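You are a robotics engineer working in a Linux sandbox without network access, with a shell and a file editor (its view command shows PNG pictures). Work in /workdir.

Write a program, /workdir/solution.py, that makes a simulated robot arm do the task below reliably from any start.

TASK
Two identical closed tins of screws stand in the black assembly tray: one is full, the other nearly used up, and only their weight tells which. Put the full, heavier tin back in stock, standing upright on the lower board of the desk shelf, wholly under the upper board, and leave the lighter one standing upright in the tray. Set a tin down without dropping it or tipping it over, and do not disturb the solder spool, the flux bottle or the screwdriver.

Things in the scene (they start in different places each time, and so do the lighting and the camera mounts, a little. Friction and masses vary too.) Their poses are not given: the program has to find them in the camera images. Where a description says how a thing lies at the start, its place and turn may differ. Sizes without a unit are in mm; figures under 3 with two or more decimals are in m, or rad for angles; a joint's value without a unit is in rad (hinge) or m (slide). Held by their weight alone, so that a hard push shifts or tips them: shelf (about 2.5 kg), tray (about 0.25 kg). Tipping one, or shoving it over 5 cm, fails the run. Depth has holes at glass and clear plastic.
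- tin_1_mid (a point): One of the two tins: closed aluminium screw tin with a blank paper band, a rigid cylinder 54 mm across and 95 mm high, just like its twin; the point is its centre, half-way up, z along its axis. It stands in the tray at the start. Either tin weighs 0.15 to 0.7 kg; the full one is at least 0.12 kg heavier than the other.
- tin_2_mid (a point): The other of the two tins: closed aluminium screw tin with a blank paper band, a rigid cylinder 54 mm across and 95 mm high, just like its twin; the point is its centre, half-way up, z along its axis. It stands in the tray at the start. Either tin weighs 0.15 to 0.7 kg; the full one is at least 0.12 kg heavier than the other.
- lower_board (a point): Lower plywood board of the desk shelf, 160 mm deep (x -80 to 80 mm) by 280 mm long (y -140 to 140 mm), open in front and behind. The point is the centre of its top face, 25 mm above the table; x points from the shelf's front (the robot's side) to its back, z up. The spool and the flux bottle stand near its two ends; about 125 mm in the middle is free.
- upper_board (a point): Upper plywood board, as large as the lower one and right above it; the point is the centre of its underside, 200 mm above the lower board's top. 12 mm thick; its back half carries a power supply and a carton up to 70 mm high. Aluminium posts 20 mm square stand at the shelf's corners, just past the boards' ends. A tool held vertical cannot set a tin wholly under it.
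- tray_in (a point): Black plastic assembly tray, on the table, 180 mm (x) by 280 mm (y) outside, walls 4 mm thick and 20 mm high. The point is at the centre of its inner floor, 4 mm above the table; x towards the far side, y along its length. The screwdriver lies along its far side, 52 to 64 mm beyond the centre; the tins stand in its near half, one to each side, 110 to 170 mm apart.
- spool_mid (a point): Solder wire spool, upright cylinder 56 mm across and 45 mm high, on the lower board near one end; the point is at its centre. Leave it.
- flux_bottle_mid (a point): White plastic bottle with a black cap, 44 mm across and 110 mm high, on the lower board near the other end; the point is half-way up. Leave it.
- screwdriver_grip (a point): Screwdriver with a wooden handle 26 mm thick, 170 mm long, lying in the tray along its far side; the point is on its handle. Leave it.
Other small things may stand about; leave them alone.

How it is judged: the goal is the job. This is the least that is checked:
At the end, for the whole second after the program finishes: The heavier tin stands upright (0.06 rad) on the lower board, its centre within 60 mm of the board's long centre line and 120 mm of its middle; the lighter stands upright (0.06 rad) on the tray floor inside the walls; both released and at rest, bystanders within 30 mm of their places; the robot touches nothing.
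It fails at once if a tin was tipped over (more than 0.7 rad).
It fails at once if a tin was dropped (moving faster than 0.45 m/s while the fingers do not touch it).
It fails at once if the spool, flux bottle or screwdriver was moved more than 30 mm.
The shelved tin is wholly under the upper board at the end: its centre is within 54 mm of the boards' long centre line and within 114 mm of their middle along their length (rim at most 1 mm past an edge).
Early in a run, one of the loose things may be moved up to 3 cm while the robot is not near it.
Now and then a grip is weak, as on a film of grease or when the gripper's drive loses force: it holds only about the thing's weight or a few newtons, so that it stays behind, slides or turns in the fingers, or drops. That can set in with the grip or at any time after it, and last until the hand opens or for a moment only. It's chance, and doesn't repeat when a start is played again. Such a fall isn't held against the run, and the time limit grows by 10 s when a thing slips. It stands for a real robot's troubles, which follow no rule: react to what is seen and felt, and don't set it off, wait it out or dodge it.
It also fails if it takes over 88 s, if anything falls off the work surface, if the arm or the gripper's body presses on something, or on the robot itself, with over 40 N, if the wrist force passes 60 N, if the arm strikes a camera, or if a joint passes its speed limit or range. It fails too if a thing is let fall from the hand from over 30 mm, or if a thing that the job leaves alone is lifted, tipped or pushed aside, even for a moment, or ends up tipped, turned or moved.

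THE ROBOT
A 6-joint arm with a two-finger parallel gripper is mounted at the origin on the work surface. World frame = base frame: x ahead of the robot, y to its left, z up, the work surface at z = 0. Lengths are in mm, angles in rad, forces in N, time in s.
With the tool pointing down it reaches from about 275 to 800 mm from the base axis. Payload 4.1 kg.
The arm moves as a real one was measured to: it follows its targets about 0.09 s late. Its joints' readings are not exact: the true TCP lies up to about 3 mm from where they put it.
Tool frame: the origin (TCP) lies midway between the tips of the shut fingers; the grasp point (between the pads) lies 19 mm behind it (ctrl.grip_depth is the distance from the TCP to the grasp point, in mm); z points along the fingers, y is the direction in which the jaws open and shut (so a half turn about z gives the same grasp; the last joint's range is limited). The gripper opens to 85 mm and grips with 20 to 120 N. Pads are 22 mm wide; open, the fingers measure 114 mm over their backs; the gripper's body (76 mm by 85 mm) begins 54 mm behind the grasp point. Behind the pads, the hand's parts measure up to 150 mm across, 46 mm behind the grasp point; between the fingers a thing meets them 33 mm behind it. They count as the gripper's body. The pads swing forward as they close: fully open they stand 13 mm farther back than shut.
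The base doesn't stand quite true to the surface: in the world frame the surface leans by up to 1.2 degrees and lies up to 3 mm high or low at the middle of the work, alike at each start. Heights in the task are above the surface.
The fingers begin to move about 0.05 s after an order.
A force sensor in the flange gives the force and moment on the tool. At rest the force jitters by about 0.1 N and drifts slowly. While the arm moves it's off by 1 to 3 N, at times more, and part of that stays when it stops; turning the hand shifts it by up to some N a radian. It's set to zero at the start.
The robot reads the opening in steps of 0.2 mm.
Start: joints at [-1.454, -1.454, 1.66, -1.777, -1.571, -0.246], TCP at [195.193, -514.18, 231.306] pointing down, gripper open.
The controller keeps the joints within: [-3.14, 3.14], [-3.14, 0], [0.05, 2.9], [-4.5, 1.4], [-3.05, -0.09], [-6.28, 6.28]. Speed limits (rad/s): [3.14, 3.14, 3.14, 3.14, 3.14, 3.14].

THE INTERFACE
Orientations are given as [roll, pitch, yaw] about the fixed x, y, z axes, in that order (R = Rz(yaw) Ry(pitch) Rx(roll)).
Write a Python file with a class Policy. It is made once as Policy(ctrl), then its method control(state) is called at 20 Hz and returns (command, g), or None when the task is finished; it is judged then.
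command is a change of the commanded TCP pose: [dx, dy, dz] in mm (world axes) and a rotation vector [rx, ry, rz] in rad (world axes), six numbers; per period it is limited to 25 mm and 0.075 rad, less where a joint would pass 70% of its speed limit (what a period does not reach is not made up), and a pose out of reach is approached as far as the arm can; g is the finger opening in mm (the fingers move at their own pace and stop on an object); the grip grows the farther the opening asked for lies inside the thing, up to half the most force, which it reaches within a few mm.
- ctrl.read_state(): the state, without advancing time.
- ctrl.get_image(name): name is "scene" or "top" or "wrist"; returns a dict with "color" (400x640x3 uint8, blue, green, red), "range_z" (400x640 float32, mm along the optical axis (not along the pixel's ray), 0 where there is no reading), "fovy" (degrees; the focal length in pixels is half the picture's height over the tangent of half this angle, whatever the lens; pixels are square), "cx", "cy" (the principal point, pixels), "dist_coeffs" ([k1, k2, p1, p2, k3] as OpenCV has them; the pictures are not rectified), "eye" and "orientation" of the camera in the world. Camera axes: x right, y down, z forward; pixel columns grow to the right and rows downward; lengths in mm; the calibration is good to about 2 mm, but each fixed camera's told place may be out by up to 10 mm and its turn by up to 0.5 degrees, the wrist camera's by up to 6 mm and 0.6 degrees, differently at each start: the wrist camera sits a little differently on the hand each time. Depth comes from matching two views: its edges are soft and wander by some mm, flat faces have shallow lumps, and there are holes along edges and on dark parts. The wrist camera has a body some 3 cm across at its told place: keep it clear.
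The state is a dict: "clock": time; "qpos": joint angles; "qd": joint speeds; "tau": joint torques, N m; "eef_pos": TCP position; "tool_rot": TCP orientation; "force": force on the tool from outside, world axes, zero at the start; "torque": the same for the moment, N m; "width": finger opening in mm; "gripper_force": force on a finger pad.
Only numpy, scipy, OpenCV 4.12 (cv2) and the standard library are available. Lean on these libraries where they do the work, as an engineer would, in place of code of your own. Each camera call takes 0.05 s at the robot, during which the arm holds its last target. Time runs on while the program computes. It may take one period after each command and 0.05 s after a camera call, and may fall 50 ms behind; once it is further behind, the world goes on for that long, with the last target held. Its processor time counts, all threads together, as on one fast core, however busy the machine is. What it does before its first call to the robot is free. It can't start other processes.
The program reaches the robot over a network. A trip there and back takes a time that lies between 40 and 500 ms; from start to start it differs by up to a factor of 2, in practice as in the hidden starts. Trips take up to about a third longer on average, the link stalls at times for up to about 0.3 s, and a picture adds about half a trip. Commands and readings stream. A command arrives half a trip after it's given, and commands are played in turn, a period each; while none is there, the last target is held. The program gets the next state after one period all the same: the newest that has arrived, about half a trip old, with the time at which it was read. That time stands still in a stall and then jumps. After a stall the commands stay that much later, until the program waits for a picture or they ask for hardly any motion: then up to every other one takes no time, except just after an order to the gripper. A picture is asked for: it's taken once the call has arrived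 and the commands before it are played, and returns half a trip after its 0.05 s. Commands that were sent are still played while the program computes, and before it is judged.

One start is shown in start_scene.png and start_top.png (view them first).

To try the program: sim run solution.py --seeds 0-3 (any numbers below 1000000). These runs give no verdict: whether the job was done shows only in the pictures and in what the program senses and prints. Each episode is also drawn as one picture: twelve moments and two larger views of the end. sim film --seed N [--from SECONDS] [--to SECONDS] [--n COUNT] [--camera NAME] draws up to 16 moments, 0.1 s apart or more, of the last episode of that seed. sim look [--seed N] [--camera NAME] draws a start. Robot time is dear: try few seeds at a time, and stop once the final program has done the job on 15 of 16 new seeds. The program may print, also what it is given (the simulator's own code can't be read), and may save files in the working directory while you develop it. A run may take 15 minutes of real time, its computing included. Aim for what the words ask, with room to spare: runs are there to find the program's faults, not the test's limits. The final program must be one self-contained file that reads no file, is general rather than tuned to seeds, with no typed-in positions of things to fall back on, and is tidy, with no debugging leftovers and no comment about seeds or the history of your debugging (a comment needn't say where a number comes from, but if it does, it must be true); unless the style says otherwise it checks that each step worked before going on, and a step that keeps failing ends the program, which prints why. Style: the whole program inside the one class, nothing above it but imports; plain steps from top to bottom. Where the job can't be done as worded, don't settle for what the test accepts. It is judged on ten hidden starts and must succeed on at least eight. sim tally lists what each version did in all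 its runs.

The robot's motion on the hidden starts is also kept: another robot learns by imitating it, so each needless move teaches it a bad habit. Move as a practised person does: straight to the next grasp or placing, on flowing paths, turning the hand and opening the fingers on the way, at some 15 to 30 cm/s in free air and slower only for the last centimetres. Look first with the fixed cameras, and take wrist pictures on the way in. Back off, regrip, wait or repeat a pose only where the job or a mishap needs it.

View /workdir/start_scene.png

View /workdir/start_top.png

```bash
cd /workdir; ls -la; sim --help; sim run --help; sim look --help; sim film --help; nproc; python3 -c "import numpy, scipy, cv2; print(numpy.__version__, scipy.__version__, cv2.__version__)"
```

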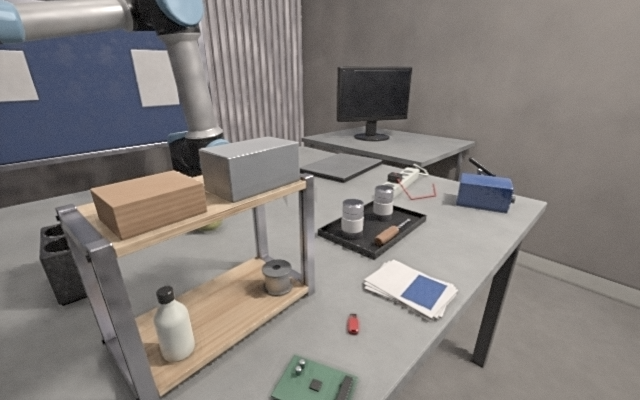

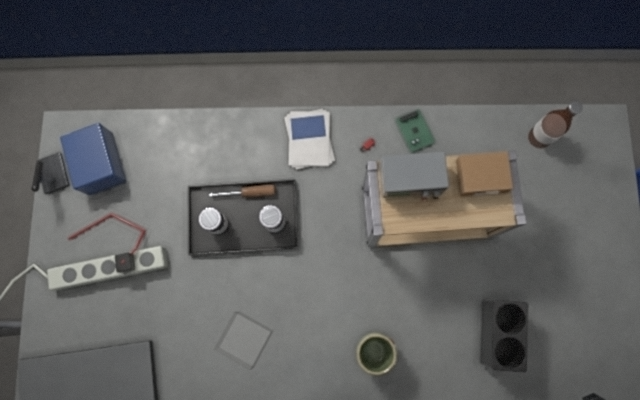

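```text
total 648
drwxr-xr-x  3 agent agent   4096 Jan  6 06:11 .
drwxr-xr-x 23 root  root    4096 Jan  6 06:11 ..
drwxr-xr-x  2 agent agent   4096 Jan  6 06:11 pics
-rw-r--r--  1 agent agent 341272 Jan  1  1970 start_scene.png
-rw-r--r--  1 agent agent 303618 Jan  1  1970 start_top.png
usage: sim [-h] {run,look,film,tally} ...

positional arguments:
  {run,look,film,tally}

options:
  -h, --help            show this help message and exit
usage: sim run [-h] [--seeds SEEDS] [--film] program

positional arguments:
  program

options:
  -h, --help     show this help message and exit
  --seeds SEEDS
  --film
usage: sim look [-h] [--seed SEED] [--camera CAMERA]

options:
  -h, --help       show this help message and exit
  --seed SEED
  --camera CAMERA
usage: sim film [-h] [--seed SEED] [--from START] [--to STOP] [--n N]
                [--camera CAMERA]

options:
  -h, --help       show this help message and exit
  --seed SEED
  --from START
  --to STOP
  --n N
  --camera CAMERA
4
2.3.5 1.16.1 4.12.0
```

```bash
cd /workdir; for s in 1 2 3 4 5 6; do sim look --seed $s --camera top; sim look --seed $s --camera scene; done; sim look --seed 1 --camera wrist; ls pics; sim tally
```

```text
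picture: /workdir/pics/look_1.png
picture: /workdir/pics/look_2.png
picture: /workdir/pics/look_3.png
picture: /workdir/pics/look_4.png
picture: /workdir/pics/look_5.png
picture: /workdir/pics/look_6.png
picture: /workdir/pics/look_7.png
picture: /workdir/pics/look_8.png
picture: /workdir/pics/look_9.png
picture: /workdir/pics/look_10.png
picture: /workdir/pics/look_11.png
picture: /workdir/pics/look_12.png
picture: /workdir/pics/look_13.png
look_1.png
look_10.png
look_11.png
look_12.png
look_13.png
look_2.png
look_3.png
look_4.png
look_5.png
look_6.png
look_7.png
look_8.png
look_9.png
no runs yet
```

```bash
cd /workdir; python3 -c "
import cv2,numpy as np
im=[cv2.imread(f'pics/look_{i}.png') for i in range(1,14)]
print([i.shape for i in im])
cv2.imwrite('m1.png',np.vstack([np.hstack([im[0],im[2],im[4]]),np.hstack([im[1],im[3],im[5]]),np.hstack([im[6],im[8],im[10]]),np.hstack([im[7],im[9],im[11]])]))
"
```

View /workdir/m1.png

View /workdir/pics/look_13.png

```text
[(400, 640, 3), (400, 640, 3), (400, 640, 3), (400, 640, 3), (400, 640, 3), (400, 640, 3), (400, 640, 3), (400, 640, 3), (400, 640, 3), (400, 640, 3), (400, 640, 3), (400, 640, 3), (400, 640, 3)]
```

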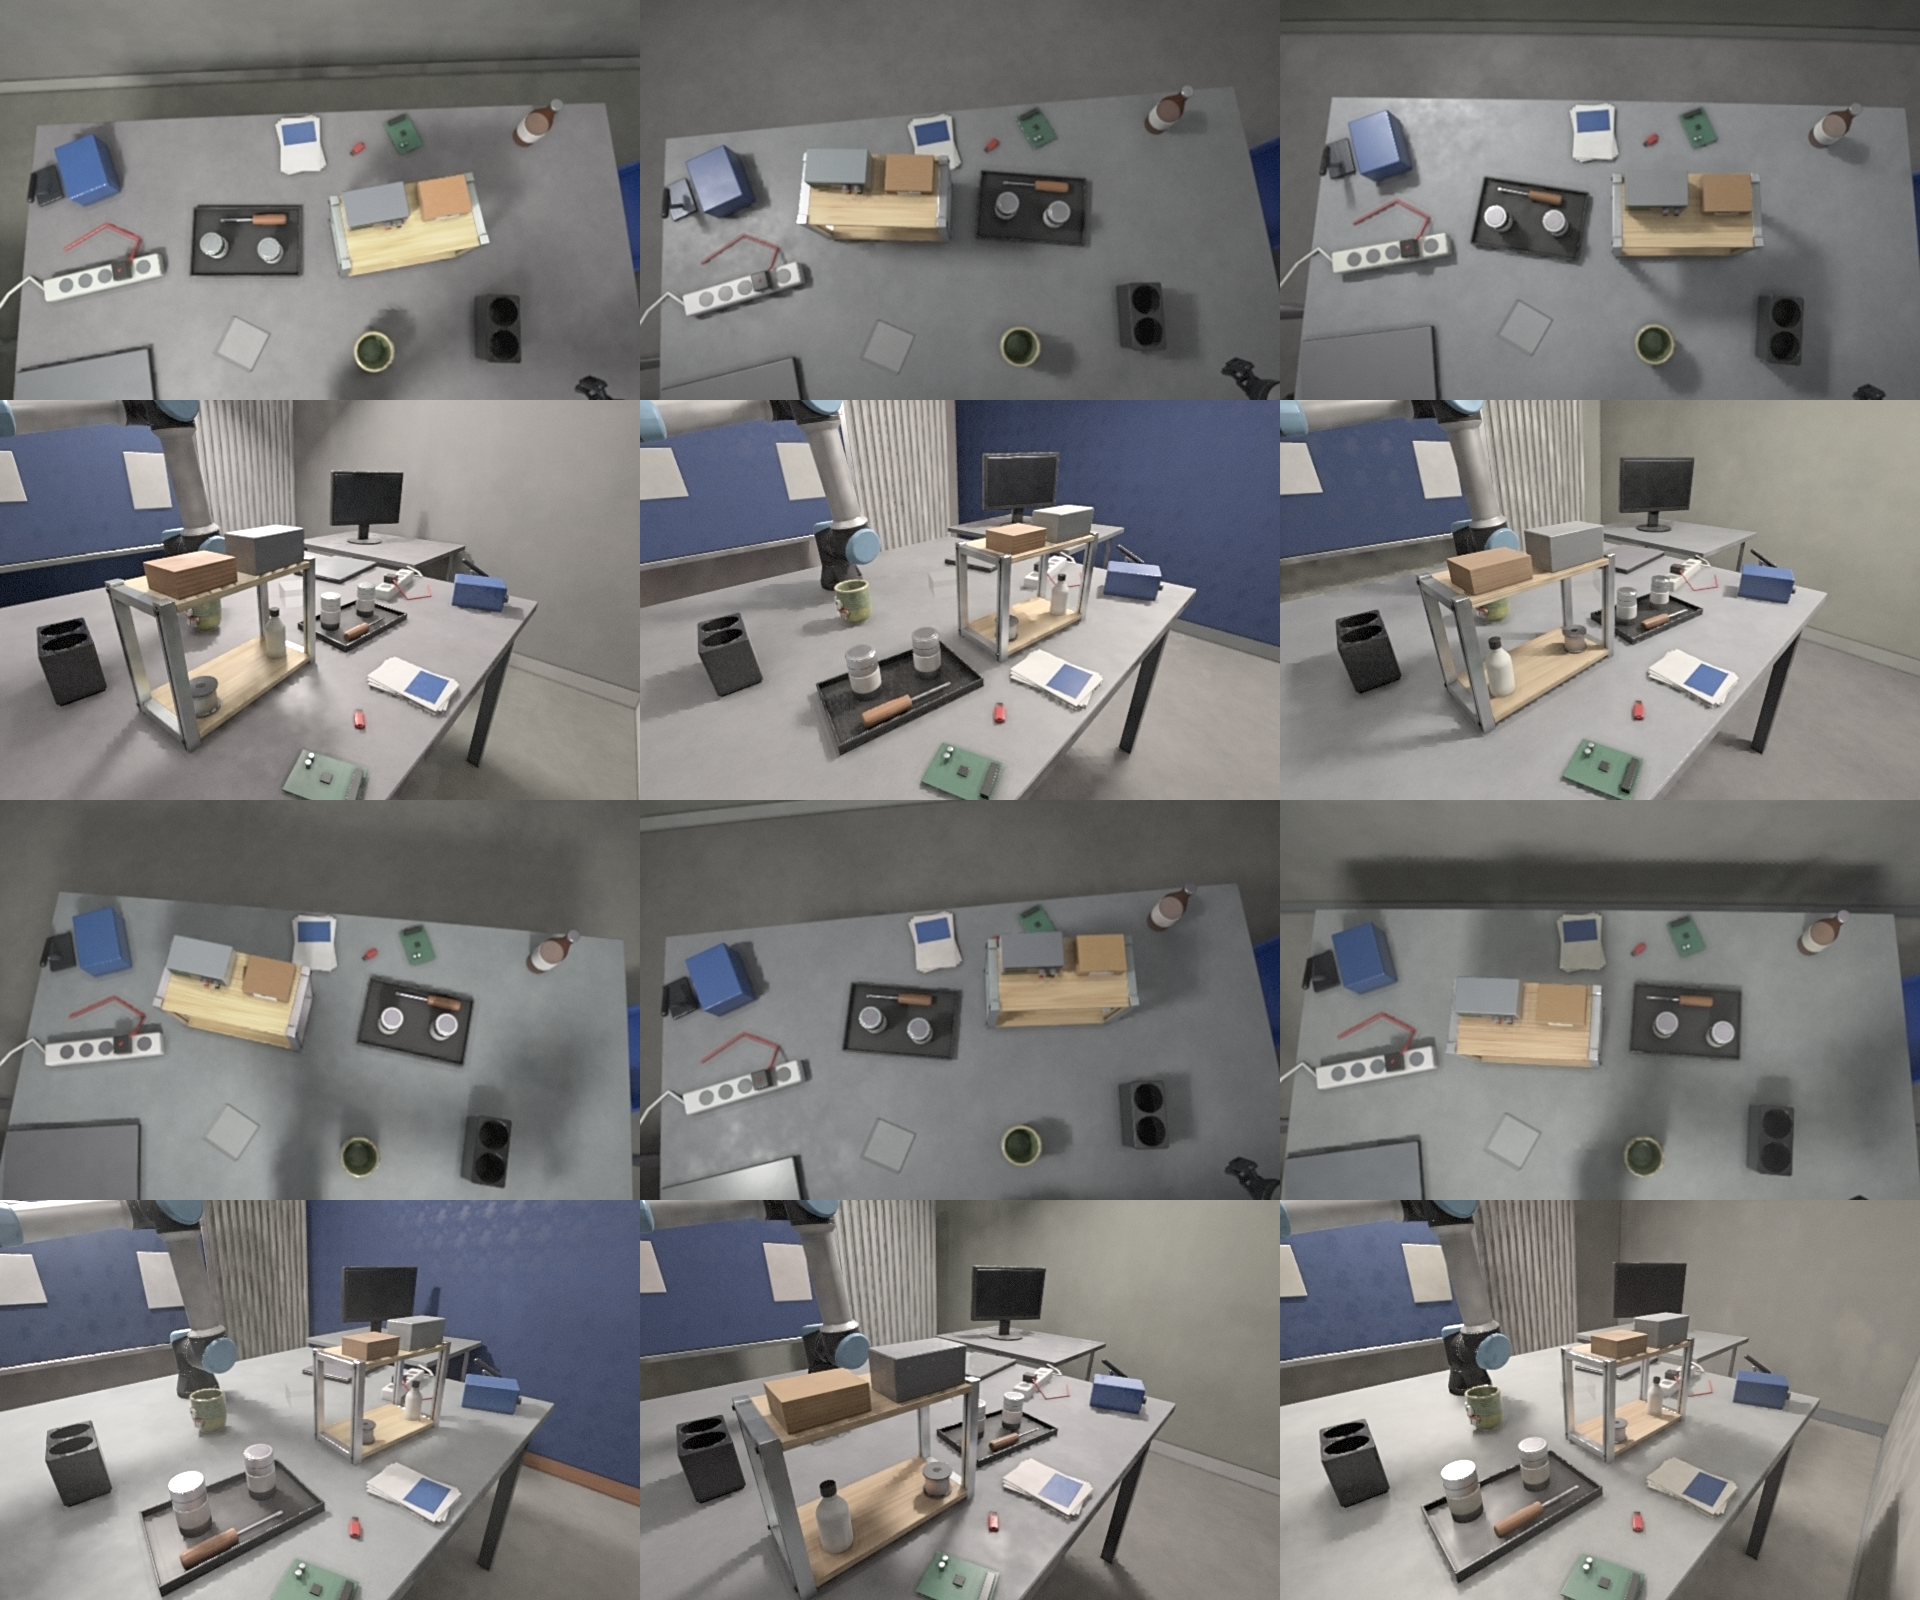

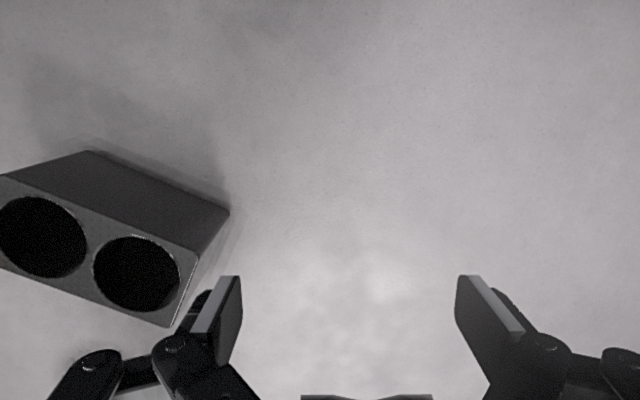

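```bash
cd /workdir; mkdir -p data; cat > cap.py <<'E'
import numpy as np, pickle, glob
class Policy:
    def __init__(s, ctrl):
        s.c=ctrl
    def control(s, st):
        d={'state':st}
        for n in ('top','scene','wrist'):
            d[n]=s.c.get_image(n); print(n, s.c.read_state()['clock'], {k:v for k,v in d[n].items() if k not in('color','range_z')})
        print(st, s.c.grip_depth, [a for a in dir(s.c) if a[0]!='_'])
        k=len(glob.glob('/workdir/data/c*.pkl'))
        pickle.dump(d,open('/workdir/data/c%d_%d.pkl'%(k,int(d['top']['eye'][0]*100)),'wb'))
        return None
E
sim run cap.py --seeds 1-6; ls data
```

```text
seed 1: ran (2.0 s)
  peaks (forces smoothed over 0.04 s; joint_speed as a share of its limit): {'wrist_N': 0.02, 'joint_speed': 0.0}
  printed:
    top 0.1667 {'fovy': 42.84840822450766, 'cx': 329.269380767449, 'cy': 199.6549770496144, 'dist_coeffs': array([-0.04915427,  0.        ,  0.        ,  0.        ,  0.        ]), 'eye': array([ 398.05588579,   16.30579098, 1309.00619869]), 'orientation': array([-2.91805412e+00, -2.06461162e-03, -1.60978814e+00])}
    scene 0.4 {'fovy': 66.30852831132711, 'cx': 320.06491276303336, 'cy': 201.3663449367112, 'dist_coeffs': array([-0.01074606,  0.        ,  0.        ,  0.        ,  0.        ]), 'eye': array([1078.65477661, -441.40087666,  383.51071554]), 'orientation': array([-1.95527037e+00, -1.36161142e-03,  7.57012081e-01])}
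    wrist 0.625 {'fovy': 57.37487363427941, 'cx': 323.883933456562, 'cy': 201.72194731452316, 'dist_coeffs': array([0.00851551, 0.        , 0.        , 0.        , 0.        ]), 'eye': array([ 235.24975107, -581.03919327,  373.76924604]), 'orientation': array([ 2.83606621e+00,  5.42502338e-04, -2.77857301e+00])}
    {'clock': 0.0, 'qpos': array([-1.4541  , -1.453488,  1.660008, -1.777308, -1.5708  , -0.246096]), 'qd': array([-5.46833572e-04,  8.55839256e-05, -2.19933797e-03,  5.91353841e-04,
            6.94757998e-04,  1.78788275e-03]), 'tau': array([ 2.53973410e-01, -2.84952814e+01, -2.25731630e+01, -2.49273874e+00,
            2.65743098e-03,  4.83168047e-03]), 'eef_pos': array([ 195.19339374, -514.18006458,  231.29665703]), 'tool_rot': array([ 3.14159112e+00,  8.97078027e-06, -1.20800400e+00]), 'force': array([0., 0., 0.]), 'torque': array([0.01274822, 0.00849832, 0.00480367]), 'gripper_force': 0.0, 'width': 85.34} 18.700000000000003 ['MotionError', 'get_image', 'grip_depth', 'read_state']
seed 2: ran (1.89 s)
  peaks (forces smoothed over 0.04 s; joint_speed as a share of its limit): {'wrist_N': 0.02, 'joint_speed': 0.0}
  printed:
    top 0.225 {'fovy': 42.84840822450766, 'cx': 329.269380767449, 'cy': 199.6549770496144, 'dist_coeffs': array([-0.04915427,  0.        ,  0.        ,  0.        ,  0.        ]), 'eye': array([ 412.97994644,   31.48792178, 1318.58475577]), 'orientation': array([-2.9183755 , -0.01559422, -1.67081926])}
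    scene 0.375 {'fovy': 66.30852831132711, 'cx': 320.06491276303336, 'cy': 201.3663449367112, 'dist_coeffs': array([-0.01074606,  0.        ,  0.        ,  0.        ,  0.        ]), 'eye': array([1092.12815375, -411.43198861,  407.10586402]), 'orientation': array([-2.00707229,  0.02998478,  0.80611397])}
    wrist 0.55 {'fovy': 57.37487363427941, 'cx': 323.883933456562, 'cy': 201.72194731452316, 'dist_coeffs': array([0.00851551, 0.        , 0.        , 0.        , 0.        ]), 'eye': array([ 235.24688024, -581.03867381,  373.77185568]), 'orientation': array([ 2.83606632e+00,  5.42683643e-04, -2.77857296e+00])}
    {'clock': 0.0, 'qpos': array([-1.454076, -1.453488,  1.66002 , -1.777296, -1.570812, -0.246072]), 'qd': array([-0.00075389, -0.00095106,  0.00027435,  0.00125952, -0.00010976,
           -0.00088173]), 'tau': array([ 2.52861933e-01, -2.84998755e+01, -2.25759461e+01, -2.49361663e+00,
           -2.62890692e-03, -3.77597516e-03]), 'eef_pos': array([ 195.20159905, -514.16828681,  231.28965316]), 'tool_rot': array([ 3.14158533e+00,  3.51709395e-05, -1.20800400e+00]), 'force': array([0., 0., 0.]), 'torque': array([-0.0001957 ,  0.00185204,  0.00139661]), 'gripper_force': 0.0, 'width': 85.34} 18.700000000000003 ['MotionError', 'get_image', 'grip_depth', 'read_state']
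seed 3: ran (1.8 s)
  peaks (forces smoothed over 0.04 s; joint_speed as a share of its limit): {'wrist_N': 0.02, 'joint_speed': 0.0}
  printed:
    top 0.125 {'fovy': 42.84840822450766, 'cx': 329.269380767449, 'cy': 199.6549770496144, 'dist_coeffs': array([-0.04915427,  0.        ,  0.        ,  0.        ,  0.        ]), 'eye': array([ 425.54398784,   14.94148426, 1318.90564023]), 'orientation': array([-2.95277694, -0.01102973, -1.54762414])}
    scene 0.2833 {'fovy': 66.30852831132711, 'cx': 320.06491276303336, 'cy': 201.3663449367112, 'dist_coeffs': array([-0.01074606,  0.        ,  0.        ,  0.        ,  0.        ]), 'eye': array([1092.65146728, -425.94524305,  408.88069089]), 'orientation': array([-2.00977994,  0.01521536,  0.79415268])}
    wrist 0.4667 {'fovy': 57.37487363427941, 'cx': 323.883933456562, 'cy': 201.72194731452316, 'dist_coeffs': array([0.00851551, 0.        , 0.        , 0.        , 0.        ]), 'eye': array([ 235.24803914, -581.03942069,  373.76881178]), 'orientation': array([ 2.83606641e+00,  5.42503837e-04, -2.77857301e+00])}
    {'clock': 0.0, 'qpos': array([-1.454088, -1.453488,  1.659996, -1.777296, -1.570776, -0.246096]), 'qd': array([-0.00102732,  0.00062248, -0.00059979,  0.00159003, -0.00144383,
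           -0.00049181]), 'tau': array([ 2.48499820e-01, -2.85075941e+01, -2.25771203e+01, -2.48776949e+00,
           -1.69508502e-04, -7.69133804e-04]), 'eef_pos': array([ 195.20619316, -514.17791616,  231.30126113]), 'tool_rot': array([-3.14157091e+00,  3.12391349e-06, -1.20799200e+00]), 'force': array([0., 0., 0.]), 'torque': array([-0.01003597,  0.00157191,  0.00765067]), 'gripper_force': 0.0, 'width': 85.34} 18.700000000000003 ['MotionError', 'get_image', 'grip_depth', 'read_state']
seed 4: ran (1.88 s)
  peaks (forces smoothed over 0.04 s; joint_speed as a share of its limit): {'wrist_N': 0.02, 'joint_speed': 0.0}
  printed:
    top 0.1583 {'fovy': 42.84840822450766, 'cx': 329.269380767449, 'cy': 199.6549770496144, 'dist_coeffs': array([-0.04915427,  0.        ,  0.        ,  0.        ,  0.        ]), 'eye': array([ 399.93009875,    2.64727095, 1310.84650318]), 'orientation': array([-2.91863065, -0.01765994, -1.48935854])}
    scene 0.35 {'fovy': 66.30852831132711, 'cx': 320.06491276303336, 'cy': 201.3663449367112, 'dist_coeffs': array([-0.01074606,  0.        ,  0.        ,  0.        ,  0.        ]), 'eye': array([1089.79183116, -402.0330364 ,  411.59697165]), 'orientation': array([-1.9730503 ,  0.02208712,  0.81039279])}
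    wrist 0.5333 {'fovy': 57.37487363427941, 'cx': 323.883933456562, 'cy': 201.72194731452316, 'dist_coeffs': array([0.00851551, 0.        , 0.        , 0.        , 0.        ]), 'eye': array([ 235.25124478, -581.03916623,  373.76904951]), 'orientation': array([ 2.83606620e+00,  5.42521314e-04, -2.77857286e+00])}
    {'clock': 0.0, 'qpos': array([-1.454088, -1.453488,  1.660008, -1.777284, -1.570788, -0.246096]), 'qd': array([-4.10397878e-04,  1.86067776e-04, -1.25376369e-03, -8.06755323e-05,
           -1.88216389e-03,  7.34099618e-04]), 'tau': array([ 2.51953012e-01, -2.85039193e+01, -2.25771436e+01, -2.49154982e+00,
           -7.28989616e-03, -2.87375092e-03]), 'eef_pos': array([ 195.2020583 , -514.17082318,  231.29425717]), 'tool_rot': array([-3.14157670e+00,  2.93242485e-05, -1.20799200e+00]), 'force': array([0., 0., 0.]), 'torque': array([ 0.0017803 , -0.00332976,  0.01558163]), 'gripper_force': 0.0, 'width': 85.34} 18.700000000000003 ['MotionError', 'get_image', 'grip_depth', 'read_state']
seed 5: ran (1.98 s)
  peaks (forces smoothed over 0.04 s; joint_speed as a share of its limit): {'wrist_N': 0.02, 'joint_speed': 0.0}
  printed:
    top 0.1167 {'fovy': 42.84840822450766, 'cx': 329.269380767449, 'cy': 199.6549770496144, 'dist_coeffs': array([-0.04915427,  0.        ,  0.        ,  0.        ,  0.        ]), 'eye': array([ 410.09789479,   26.70508219, 1299.35856958]), 'orientation': array([-2.92686929, -0.01126789, -1.6767292 ])}
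    scene 0.475 {'fovy': 66.30852831132711, 'cx': 320.06491276303336, 'cy': 201.3663449367112, 'dist_coeffs': array([-0.01074606,  0.        ,  0.        ,  0.        ,  0.        ]), 'eye': array([1082.33894913, -430.45150914,  409.77485809]), 'orientation': array([-1.98327445, -0.00771037,  0.76822912])}
    wrist 0.6417 {'fovy': 57.37487363427941, 'cx': 323.883933456562, 'cy': 201.72194731452316, 'dist_coeffs': array([0.00851551, 0.        , 0.        , 0.        , 0.        ]), 'eye': array([ 235.24609566, -581.03887938,  373.77129604]), 'orientation': array([ 2.83606646e+00,  5.42549484e-04, -2.77857295e+00])}
    {'clock': 0.0, 'qpos': array([-1.454088, -1.453512,  1.660008, -1.77732 , -1.570788, -0.24612 ]), 'qd': array([ 0.00022224,  0.0015452 , -0.00159097, -0.00082147, -0.0006041 ,
            0.00031304]), 'tau': array([ 2.52468535e-01, -2.85134715e+01, -2.25823639e+01, -2.48914765e+00,
           -8.68871987e-03,  2.40469361e-03]), 'eef_pos': array([ 195.20301351, -514.17897053,  231.31065892]), 'tool_rot': array([-3.14159132e+00, -2.88680376e-05, -1.20796800e+00]), 'force': array([0., 0., 0.]), 'torque': array([-0.01499562, -0.00527413, -0.00127934]), 'gripper_force': 0.0, 'width': 85.34} 18.700000000000003 ['MotionError', 'get_image', 'grip_depth', 'read_state']
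seed 6: ran (2.06 s)
  peaks (forces smoothed over 0.04 s; joint_speed as a share of its limit): {'wrist_N': 0.02, 'joint_speed': 0.0}
  printed:
    top 0.175 {'fovy': 42.84840822450766, 'cx': 329.269380767449, 'cy': 199.6549770496144, 'dist_coeffs': array([-0.04915427,  0.        ,  0.        ,  0.        ,  0.        ]), 'eye': array([ 435.48904296,    1.78470168, 1305.02034815]), 'orientation': array([-2.94056656, -0.02034712, -1.55668828])}
    scene 0.4417 {'fovy': 66.30852831132711, 'cx': 320.06491276303336, 'cy': 201.3663449367112, 'dist_coeffs': array([-0.01074606,  0.        ,  0.        ,  0.        ,  0.        ]), 'eye': array([1076.69300089, -423.09376274,  417.42560397]), 'orientation': array([-1.99552521,  0.0034787 ,  0.77041659])}
    wrist 0.6917 {'fovy': 57.37487363427941, 'cx': 323.883933456562, 'cy': 201.72194731452316, 'dist_coeffs': array([0.00851551, 0.        , 0.        , 0.        , 0.        ]), 'eye': array([ 235.24947659, -581.03932305,  373.76879623]), 'orientation': array([ 2.83606644e+00,  5.42573913e-04, -2.77857292e+00])}
    {'clock': 0.0, 'qpos': array([-1.454112, -1.453512,  1.660008, -1.777308, -1.570824, -0.246084]), 'qd': array([-0.00112652,  0.00122441, -0.00065918, -0.00021177, -0.00164775,
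            0.00085797]), 'tau': array([ 2.50332365e-01, -2.85044694e+01, -2.25762910e+01, -2.48666570e+00,
            2.35898979e-03,  2.30878418e-03]), 'eef_pos': array([ 195.18051574, -514.18154264,  231.30945895]), 'tool_rot': array([ 3.14156200e+00, -8.45962245e-06, -1.20802800e+00]), 'force': array([0., 0., 0.]), 'torque': array([ 0.00185476, -0.01003531,  0.00691971]), 'gripper_force': 0.0, 'width': 85.34} 18.700000000000003 ['MotionError', 'get_image', 'grip_depth', 'read_state']
6 run
c0_41297.pkl
c1_39993.pkl
c2_39805.pkl
c3_42554.pkl
c4_41009.pkl
c5_43548.pkl
```

```bash
cd /workdir; cat > u.py <<'E'
import numpy as np, cv2, pickle, glob
from scipy.spatial.transform import Rotation as Ro
def cloud(im):
    f=200/np.tan(np.radians(im['fovy'])/2)
    K=np.array([[f,0,im['cx']],[0,f,im['cy']],[0,0,1]])
    u,v=np.meshgrid(np.arange(640.),np.arange(400.))
    n=cv2.undistortPoints(np.stack([u,v],-1).reshape(-1,1,2),K,im['dist_coeffs']).reshape(400,640,2)
    z=im['range_z']
    P=np.dstack([n*z[...,None],z])@Ro.from_euler('xyz',im['orientation']).as_matrix().T+im['eye']
    P[z==0]=np.nan
    return P
def hmap(P,res=2):
    P=P.reshape(-1,3);P=P[np.isfinite(P[:,0])]
    H=np.full((1000//res,1400//res),-20.)
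    i=((1000-P[:,0])/res).astype(int);j=((700-P[:,1])/res).astype(int)
    k=(i>=0)&(j>=0)&(i<H.shape[0])&(j<H.shape[1])
    np.maximum.at(H,(i[k],j[k]),P[k,2]);return H
def col(H,lo=-20,hi=320):
    return cv2.applyColorMap(np.clip((np.nan_to_num(H,nan=lo)-lo)/(hi-lo)*255,0,255).astype('uint8'),cv2.COLORMAP_TURBO)
E
python3 -c "
from u import *
o=[]
for f in sorted(glob.glob('data/c*.pkl'))[:3]:
    d=pickle.load(open(f,'rb'))
    P=cloud(d['top']);S=cloud(d['scene'])
    o.append(np.hstack([col(P[...,2]),col(S[...,2]),cv2.resize(col(hmap(P,3)),(560,400),interpolation=0)]))
cv2.imwrite('m1.png',np.vstack(o))
st=d['state'];R=Ro.from_euler('xyz',st['tool_rot']).as_matrix()
print(R.T@(d['wrist']['eye']-st['eef_pos']), R.T@Ro.from_euler('xyz',d['wrist']['orientation']).as_matrix(),R)
"
```

View /workdir/m1.png

```text
[  76.72140515  -13.72146972 -142.47329831] [[ 2.27323255e-04 -9.53691369e-01 -3.00786838e-01]
 [ 9.99999826e-01  3.80434546e-04 -4.50464949e-04]
 [ 5.44034237e-04 -3.00786683e-01  9.53691289e-01]] [[ 3.54886186e-01 -9.34909512e-01 -4.61772498e-06]
 [-9.34909512e-01 -3.54886186e-01  7.84248462e-06]
 [-8.97078027e-06  1.53396555e-06 -1.00000000e+00]]
```

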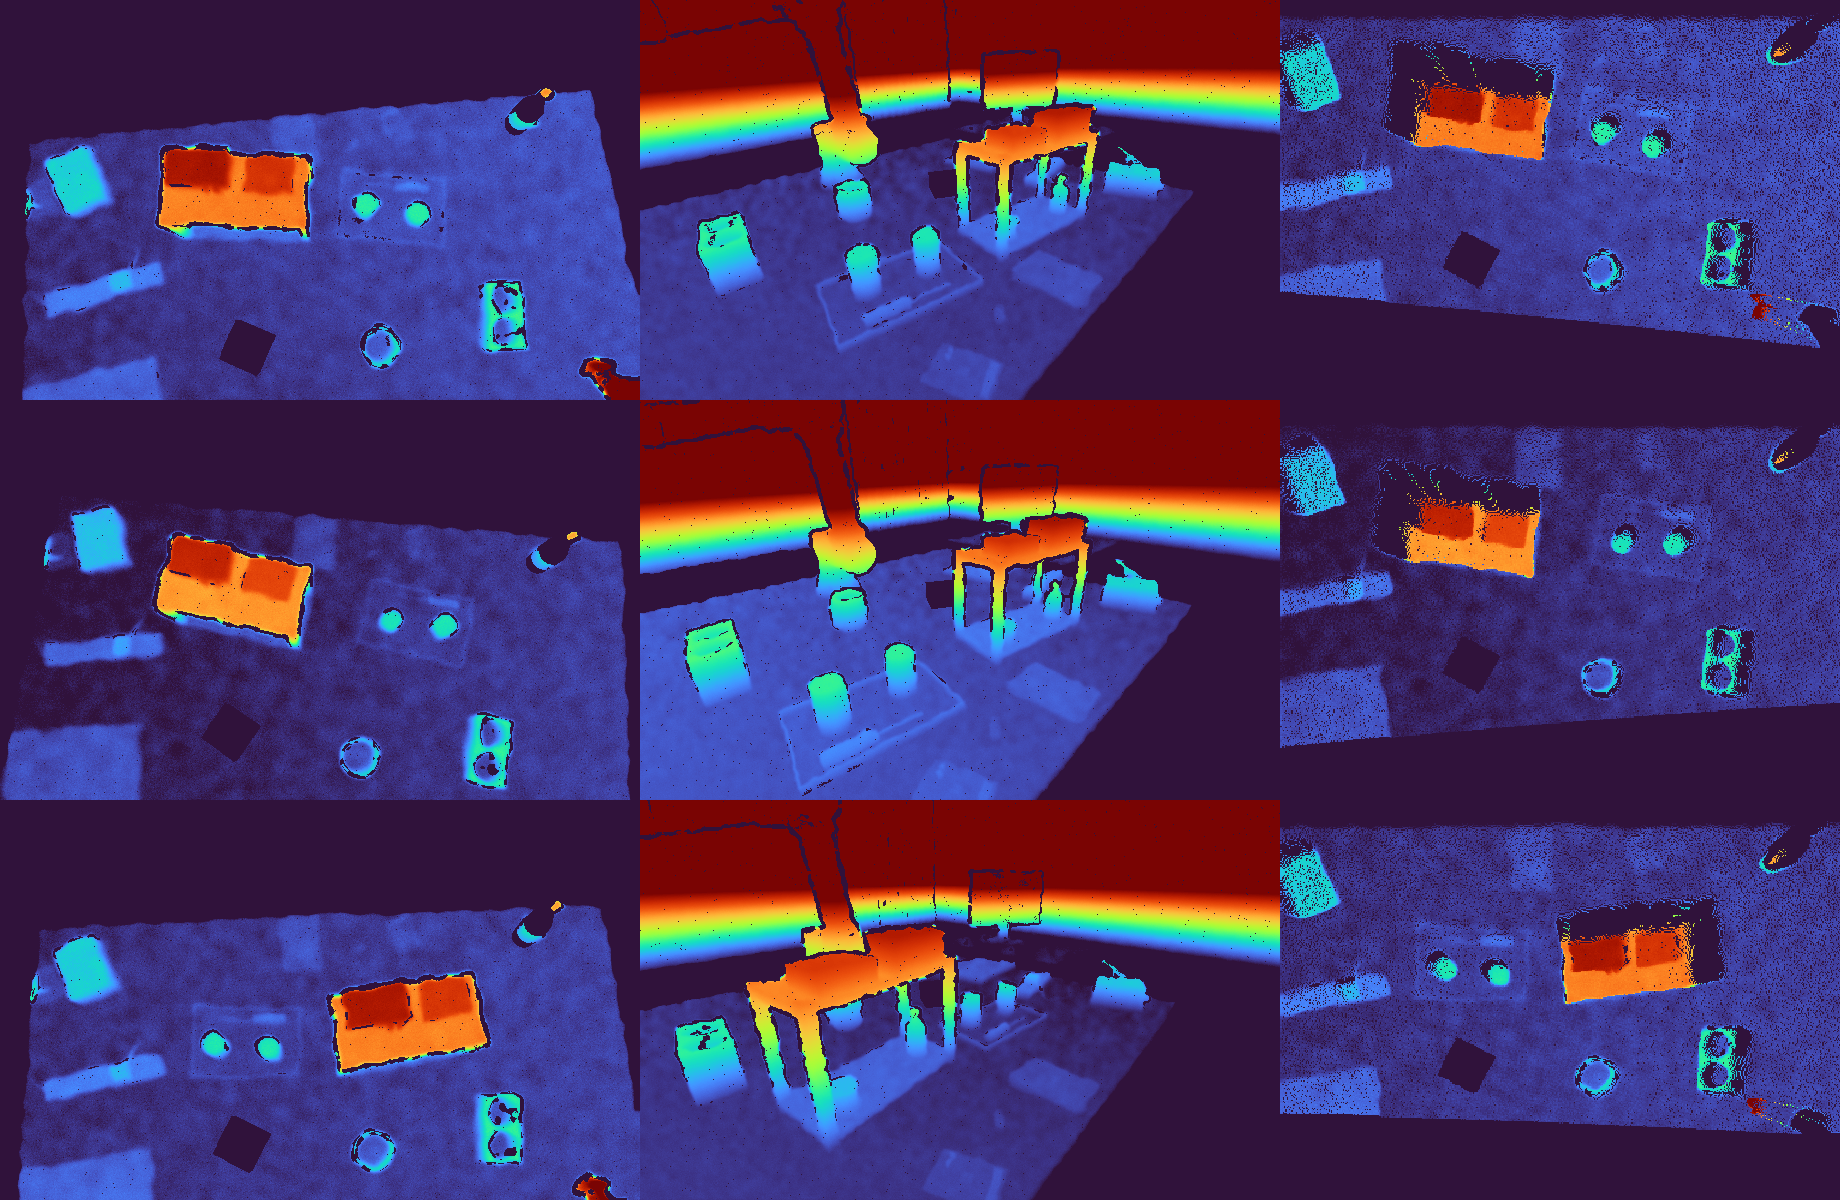

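```bash
cd /workdir; cat >> u.py <<'E'
def fk(q,d=(162.5,0,0,133.3,99.7,99.6),a=(0,-425,-392.2,0,0,0)):
    al=(np.pi/2,0,0,np.pi/2,-np.pi/2,0);T=np.diag([-1.,-1,1,1]);o=[]
    for i in range(6):
        c,s,ca,sa=np.cos(q[i]),np.sin(q[i]),np.cos(al[i]),np.sin(al[i])
        T=T@np.array([[c,-s*ca,s*sa,a[i]*c],[s,c*ca,-c*sa,a[i]*s],[0,sa,ca,d[i]],[0,0,0,1]]);o.append(T)
    return o
def plane(P):
    p=P[::4,::4].reshape(-1,3);p=p[np.abs(p[:,2])<35];p=p[(p[:,0]>200)&(p[:,0]<950)&(abs(p[:,1])<600)]
    A=np.c_[p[:,:2],np.ones(len(p))];k=np.ones(len(p),bool)
    for t in (12,8,5,4,4):
        c=np.linalg.lstsq(A[k],p[k,2],rcond=None)[0];k=abs(A@c-p[:,2])<t
    return c
E
python3 -c "
from u import *
np.set_printoptions(precision=3,suppress=True)
o=[]
for f in sorted(glob.glob('data/c*.pkl')):
    d=pickle.load(open(f,'rb'));st=d['state']
    P=cloud(d['top']);S=cloud(d['scene']);W=cloud(d['wrist'])
    c=plane(P);c2=plane(S);print(f,c*[1e3,1e3,1],c@[600,0,1],c2*[1e3,1e3,1],c2@[600,0,1])
    h=P[...,2]-P[...,:2]@c[:2]-c[2]
    n,l,s,_=cv2.connectedComponentsWithStats((h>70).astype('uint8'))
    for i in range(1,n):
        if s[i,4]>100: p=P[l==i];print('  ',s[i,4],np.median(p[:,:2],0),np.percentile(h[l==i],[50,90]),np.array(cv2.minAreaRect(p[:,:2].astype('f4'))[1]),round(cv2.minAreaRect(p[:,:2].astype('f4'))[2]))
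    R=Ro.from_euler('xyz',st['tool_rot']).as_matrix()
    T=(W-st['eef_pos'])@R
    o.append(np.hstack([d['wrist']['color'][200:],col(T[200:,:,2],-90,10),col(abs(T[200:,:,1]),30,70)]))
print(fk(st['qpos'])[-1],st['eef_pos'])
cv2.imwrite('m1.png',np.vstack(o))
"
```

View /workdir/m1.png

```text
data/c0_41297.pkl [  5.945 -12.267  -2.037] 1.5300585058506742 [ 2.333 -6.472 -5.282] -3.8824850516065914
   10479 [693.26  197.877] [240.355 301.402] [350.268 233.642] 81
   2321 [804.947 618.673] [83.728 88.271] [159.361 112.132] 21
   383 [ 665.193 -102.834] [ 97.629 102.271] [51.927 55.558] 43
   365 [ 631.279 -226.039] [ 96.239 101.149] [52.764 51.942] 65
   1223 [ 364.645 -404.115] [ 92.702 104.328] [ 95.637 158.215] 83
   173 [ 307.04  -126.715] [79.939 88.85 ] [38.745 82.439] 51
   1050 [ 232.912 -490.776] [345.49  416.761] [140.367  79.609] 79
data/c1_39993.pkl [ -1.365 -14.313  -8.363] -9.182263046062436 [ -1.965 -14.634   6.502] 5.323119897379578
   2294 [793.864 612.518] [84.593 89.093] [157.751 118.692] 19
   10246 [652.735 218.99 ] [240.733 300.686] [345.456 220.366] 82
   304 [ 639.049 -150.518] [ 95.961 101.247] [44.067 51.298] 49
   397 [ 636.909 -280.419] [ 96.192 101.626] [49.695 57.953] 41
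   1350 [ 351.632 -407.638] [ 93.054 106.318] [ 93.553 158.847] 83
   141 [ 294.379 -129.983] [81.16  87.721] [30.396 77.284] 55
data/c2_39805.pkl [ 0.654 -6.622 -2.265] -1.8721768651776942 [  2.719 -10.182  -9.511] -7.879677905064273
   2196 [785.234 627.145] [82.576 86.971] [154.604 111.14 ] 23
   10471 [ 584.079 -156.422] [239.669 299.533] [202.059 360.662] 7
   366 [576.466 285.575] [ 96.622 101.822] [56.482 47.282] 48
   360 [562.006 152.907] [ 96.124 102.43 ] [51.203 49.419] 85
   1323 [ 353.045 -389.353] [ 91.89  104.611] [ 95.598 157.727] 87
   169 [ 289.175 -113.008] [82.007 89.211] [34.55  80.705] 40
   460 [ 240.437 -479.419] [308.863 337.901] [137.271  54.74 ] 76
data/c3_42554.pkl [  0.173 -19.333  -5.384] -5.280478743396273 [  3.401 -17.699  -8.291] -6.250095699677964
   2273 [799.364 610.392] [83.495 87.502] [151.761 116.133] 20
   10446 [ 609.968 -154.06 ] [242.162 302.407] [216.269 366.148] 2
   390 [611.136 284.482] [92.825 97.259] [60.939 48.58 ] 90
   371 [603.45  140.411] [ 97.2  102.32] [57.037 49.013] 47
   1298 [ 360.741 -399.434] [ 94.728 106.768] [ 98.151 157.16 ] 83
   180 [ 295.5   -130.176] [80.938 89.931] [44.356 86.911] 40
   282 [ 251.827 -497.202] [307.261 337.826] [35.563 33.135] 78
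data/c4_41009.pkl [  0.049 -13.718 -10.811] -10.781849440833586 [ -1.42  -18.254  -1.093] -1.9451720320182468
   110 [ 833.574 -529.198] [80.626 87.856] [50.956 27.258] 39
   10580 [ 675.183 -205.287] [241.397 301.953] [376.666 226.802] 85
   2330 [799.273 614.7  ] [84.727 88.518] [159.804 115.078] 25
   405 [654.105 228.717] [ 94.997 100.006] [57.142 53.512] 60
   348 [608.943 114.073] [94.968 99.073] [52.631 47.912] 40
   1477 [ 356.159 -404.709] [ 93.523 105.592] [ 96.599 160.067] 85
   170 [ 288.08  -123.838] [83.304 90.837] [42.063 87.612] 30
   1006 [ 220.563 -489.696] [343.227 400.808] [198.249  63.232] 66
data/c5_43548.pkl [  3.604 -20.135  -0.949] 1.2136871816820956 [  5.101 -14.382  -4.898] -1.8378610661532413
   239 [1248.592 -783.885] [76.444 83.754] [ 13.121 188.118] 1
   2295 [789.036 611.711] [84.018 88.57 ] [154.573 116.145] 20
   125 [ 843.606 -522.71 ] [80.324 87.124] [62.208 29.603] 42
   120 [730.195 737.964] [ 86.651 103.55 ] [73.357 23.61 ] 18
   10961 [603.253 163.044] [240.582 300.347] [374.854 202.639] 88
   377 [ 628.506 -155.679] [ 96.968 101.571] [46.531 59.198] 46
   385 [ 603.56  -290.309] [ 98.545 104.013] [48.274 52.055] 45
   1442 [ 355.163 -411.763] [ 92.823 105.738] [ 99.9   160.704] 86
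   198 [ 293.77  -133.887] [79.726 86.965] [51.332 86.507] 46
[[  -0.935   -0.355   -0.     194.478]
 [  -0.355    0.935   -0.    -514.156]
 [   0.      -0.      -1.     404.568]
 [   0.       0.       0.       1.   ]] [ 195.181 -514.182  231.309]
```

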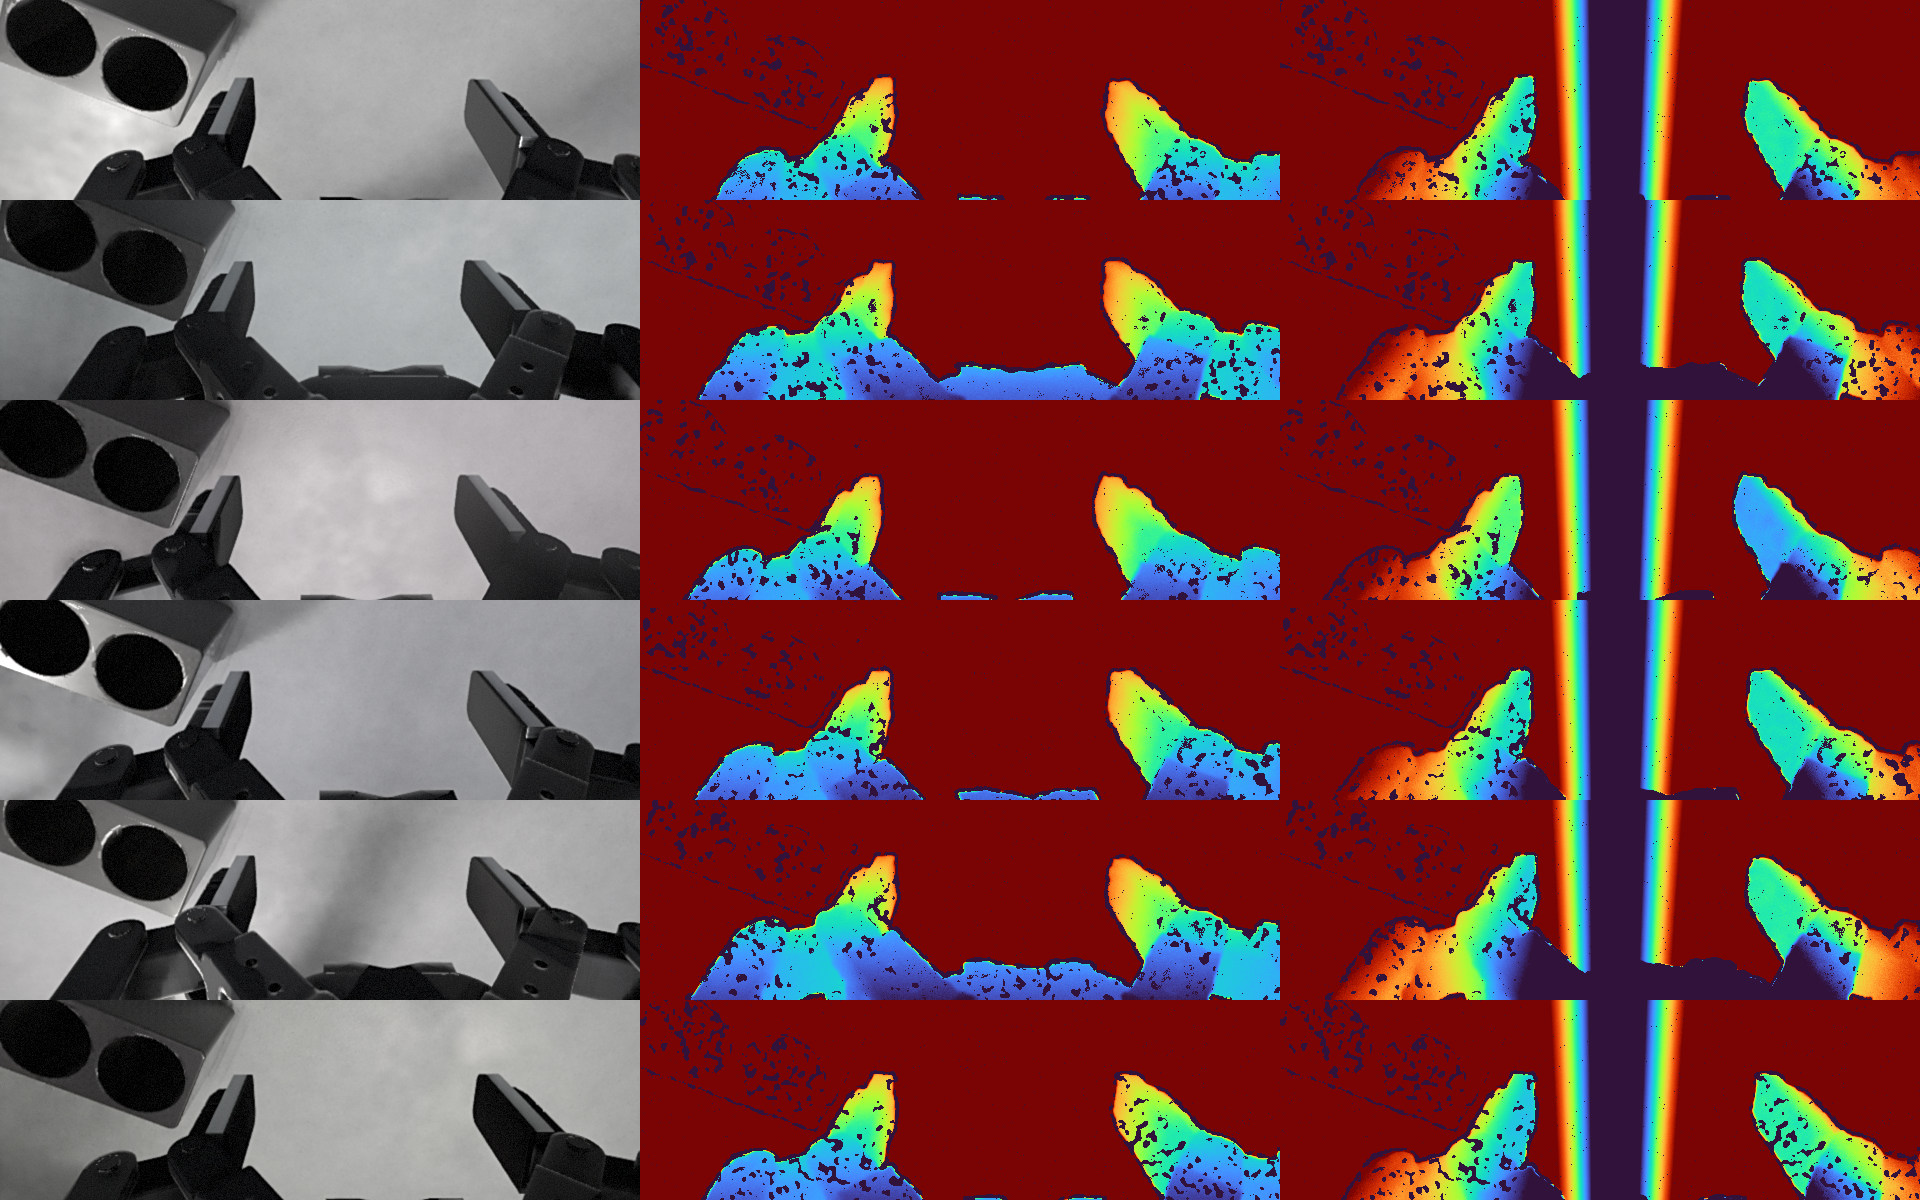

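```bash
cd /workdir; python3 -c "
from u import *
np.set_printoptions(precision=1,suppress=True)
img=np.full((1200,1500,3),255,'uint8')
for n,f in enumerate(sorted(glob.glob('data/c*.pkl'))):
    d=pickle.load(open(f,'rb'));st=d['state']
    W=cloud(d['wrist']);R=Ro.from_euler('xyz',st['tool_rot']).as_matrix()
    T=((W-st['eef_pos'])@R).reshape(-1,3)
    T=T[(T[:,2]<10)]
    for sg in (-1,1):
        p=T[(T[:,2]>-42)&(T[:,2]<-22)&(sg*T[:,1]>30)&(sg*T[:,1]<55)]
        q=T[(T[:,2]>-42)&(sg*T[:,1]>30)&(sg*T[:,1]<55)]
        print(n,sg,len(p),'x',np.percentile(p[:,0],[5,50,90]),'y',np.percentile(abs(p[:,1]),[10,25,50]),'z',np.percentile(q[:,2],[90,97]))
    for p in T[T[:,2]>-50]:
        cv2.circle(img,(int(400+p[1]*5),int(n*200+20-(p[2]+5)*3.5)),0,(0,0,0))
        cv2.circle(img,(int(1100+p[1]*5),int(n*200+100-(p[0])*4)),0,(0,0,255) if p[2]>-42 else (200,200,200))
cv2.imwrite('m1.png',img)
"
```

View /workdir/m1.png

```text
0 -1 1484 x [-11.7   3.    6.3] y [42.  42.3 44.1] z [-17.6  -9. ]
0 1 2248 x [-14.3  -0.3   5.4] y [43.6 43.9 44.2] z [-17.7 -12.3]
1 -1 1443 x [-5.2  8.2 11.8] y [42.4 42.7 43.7] z [-16.2  -8.6]
1 1 2229 x [-7.8  6.7 12.1] y [42.5 42.7 43.1] z [-15.   -9.6]
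2 -1 1413 x [-10.    5.4   8.6] y [46.3 46.6 46.9] z [-19.4 -11. ]
2 1 2213 x [-11.2   3.6   8.8] y [38.3 38.6 39.1] z [-19.7 -12.8]
3 -1 1409 x [-4.7  8.  11.6] y [42.3 42.5 43.9] z [-20.5 -10.3]
3 1 2194 x [-8.7  5.5 11.2] y [42.6 42.9 43.2] z [-20.1 -13.2]
4 -1 1337 x [-1.  12.8 15. ] y [41.  41.3 43.5] z [-16.  -6.]
4 1 2266 x [-5.5  7.6 14.3] y [44.  44.3 44.6] z [-16.5 -11.7]
5 -1 1406 x [-7.3  7.2 11.1] y [40.5 40.8 42.2] z [-21.2 -11.4]
5 1 1869 x [-8.9  5.6 11. ] y [44.1 44.4 44.7] z [-21.7 -13.7]
```

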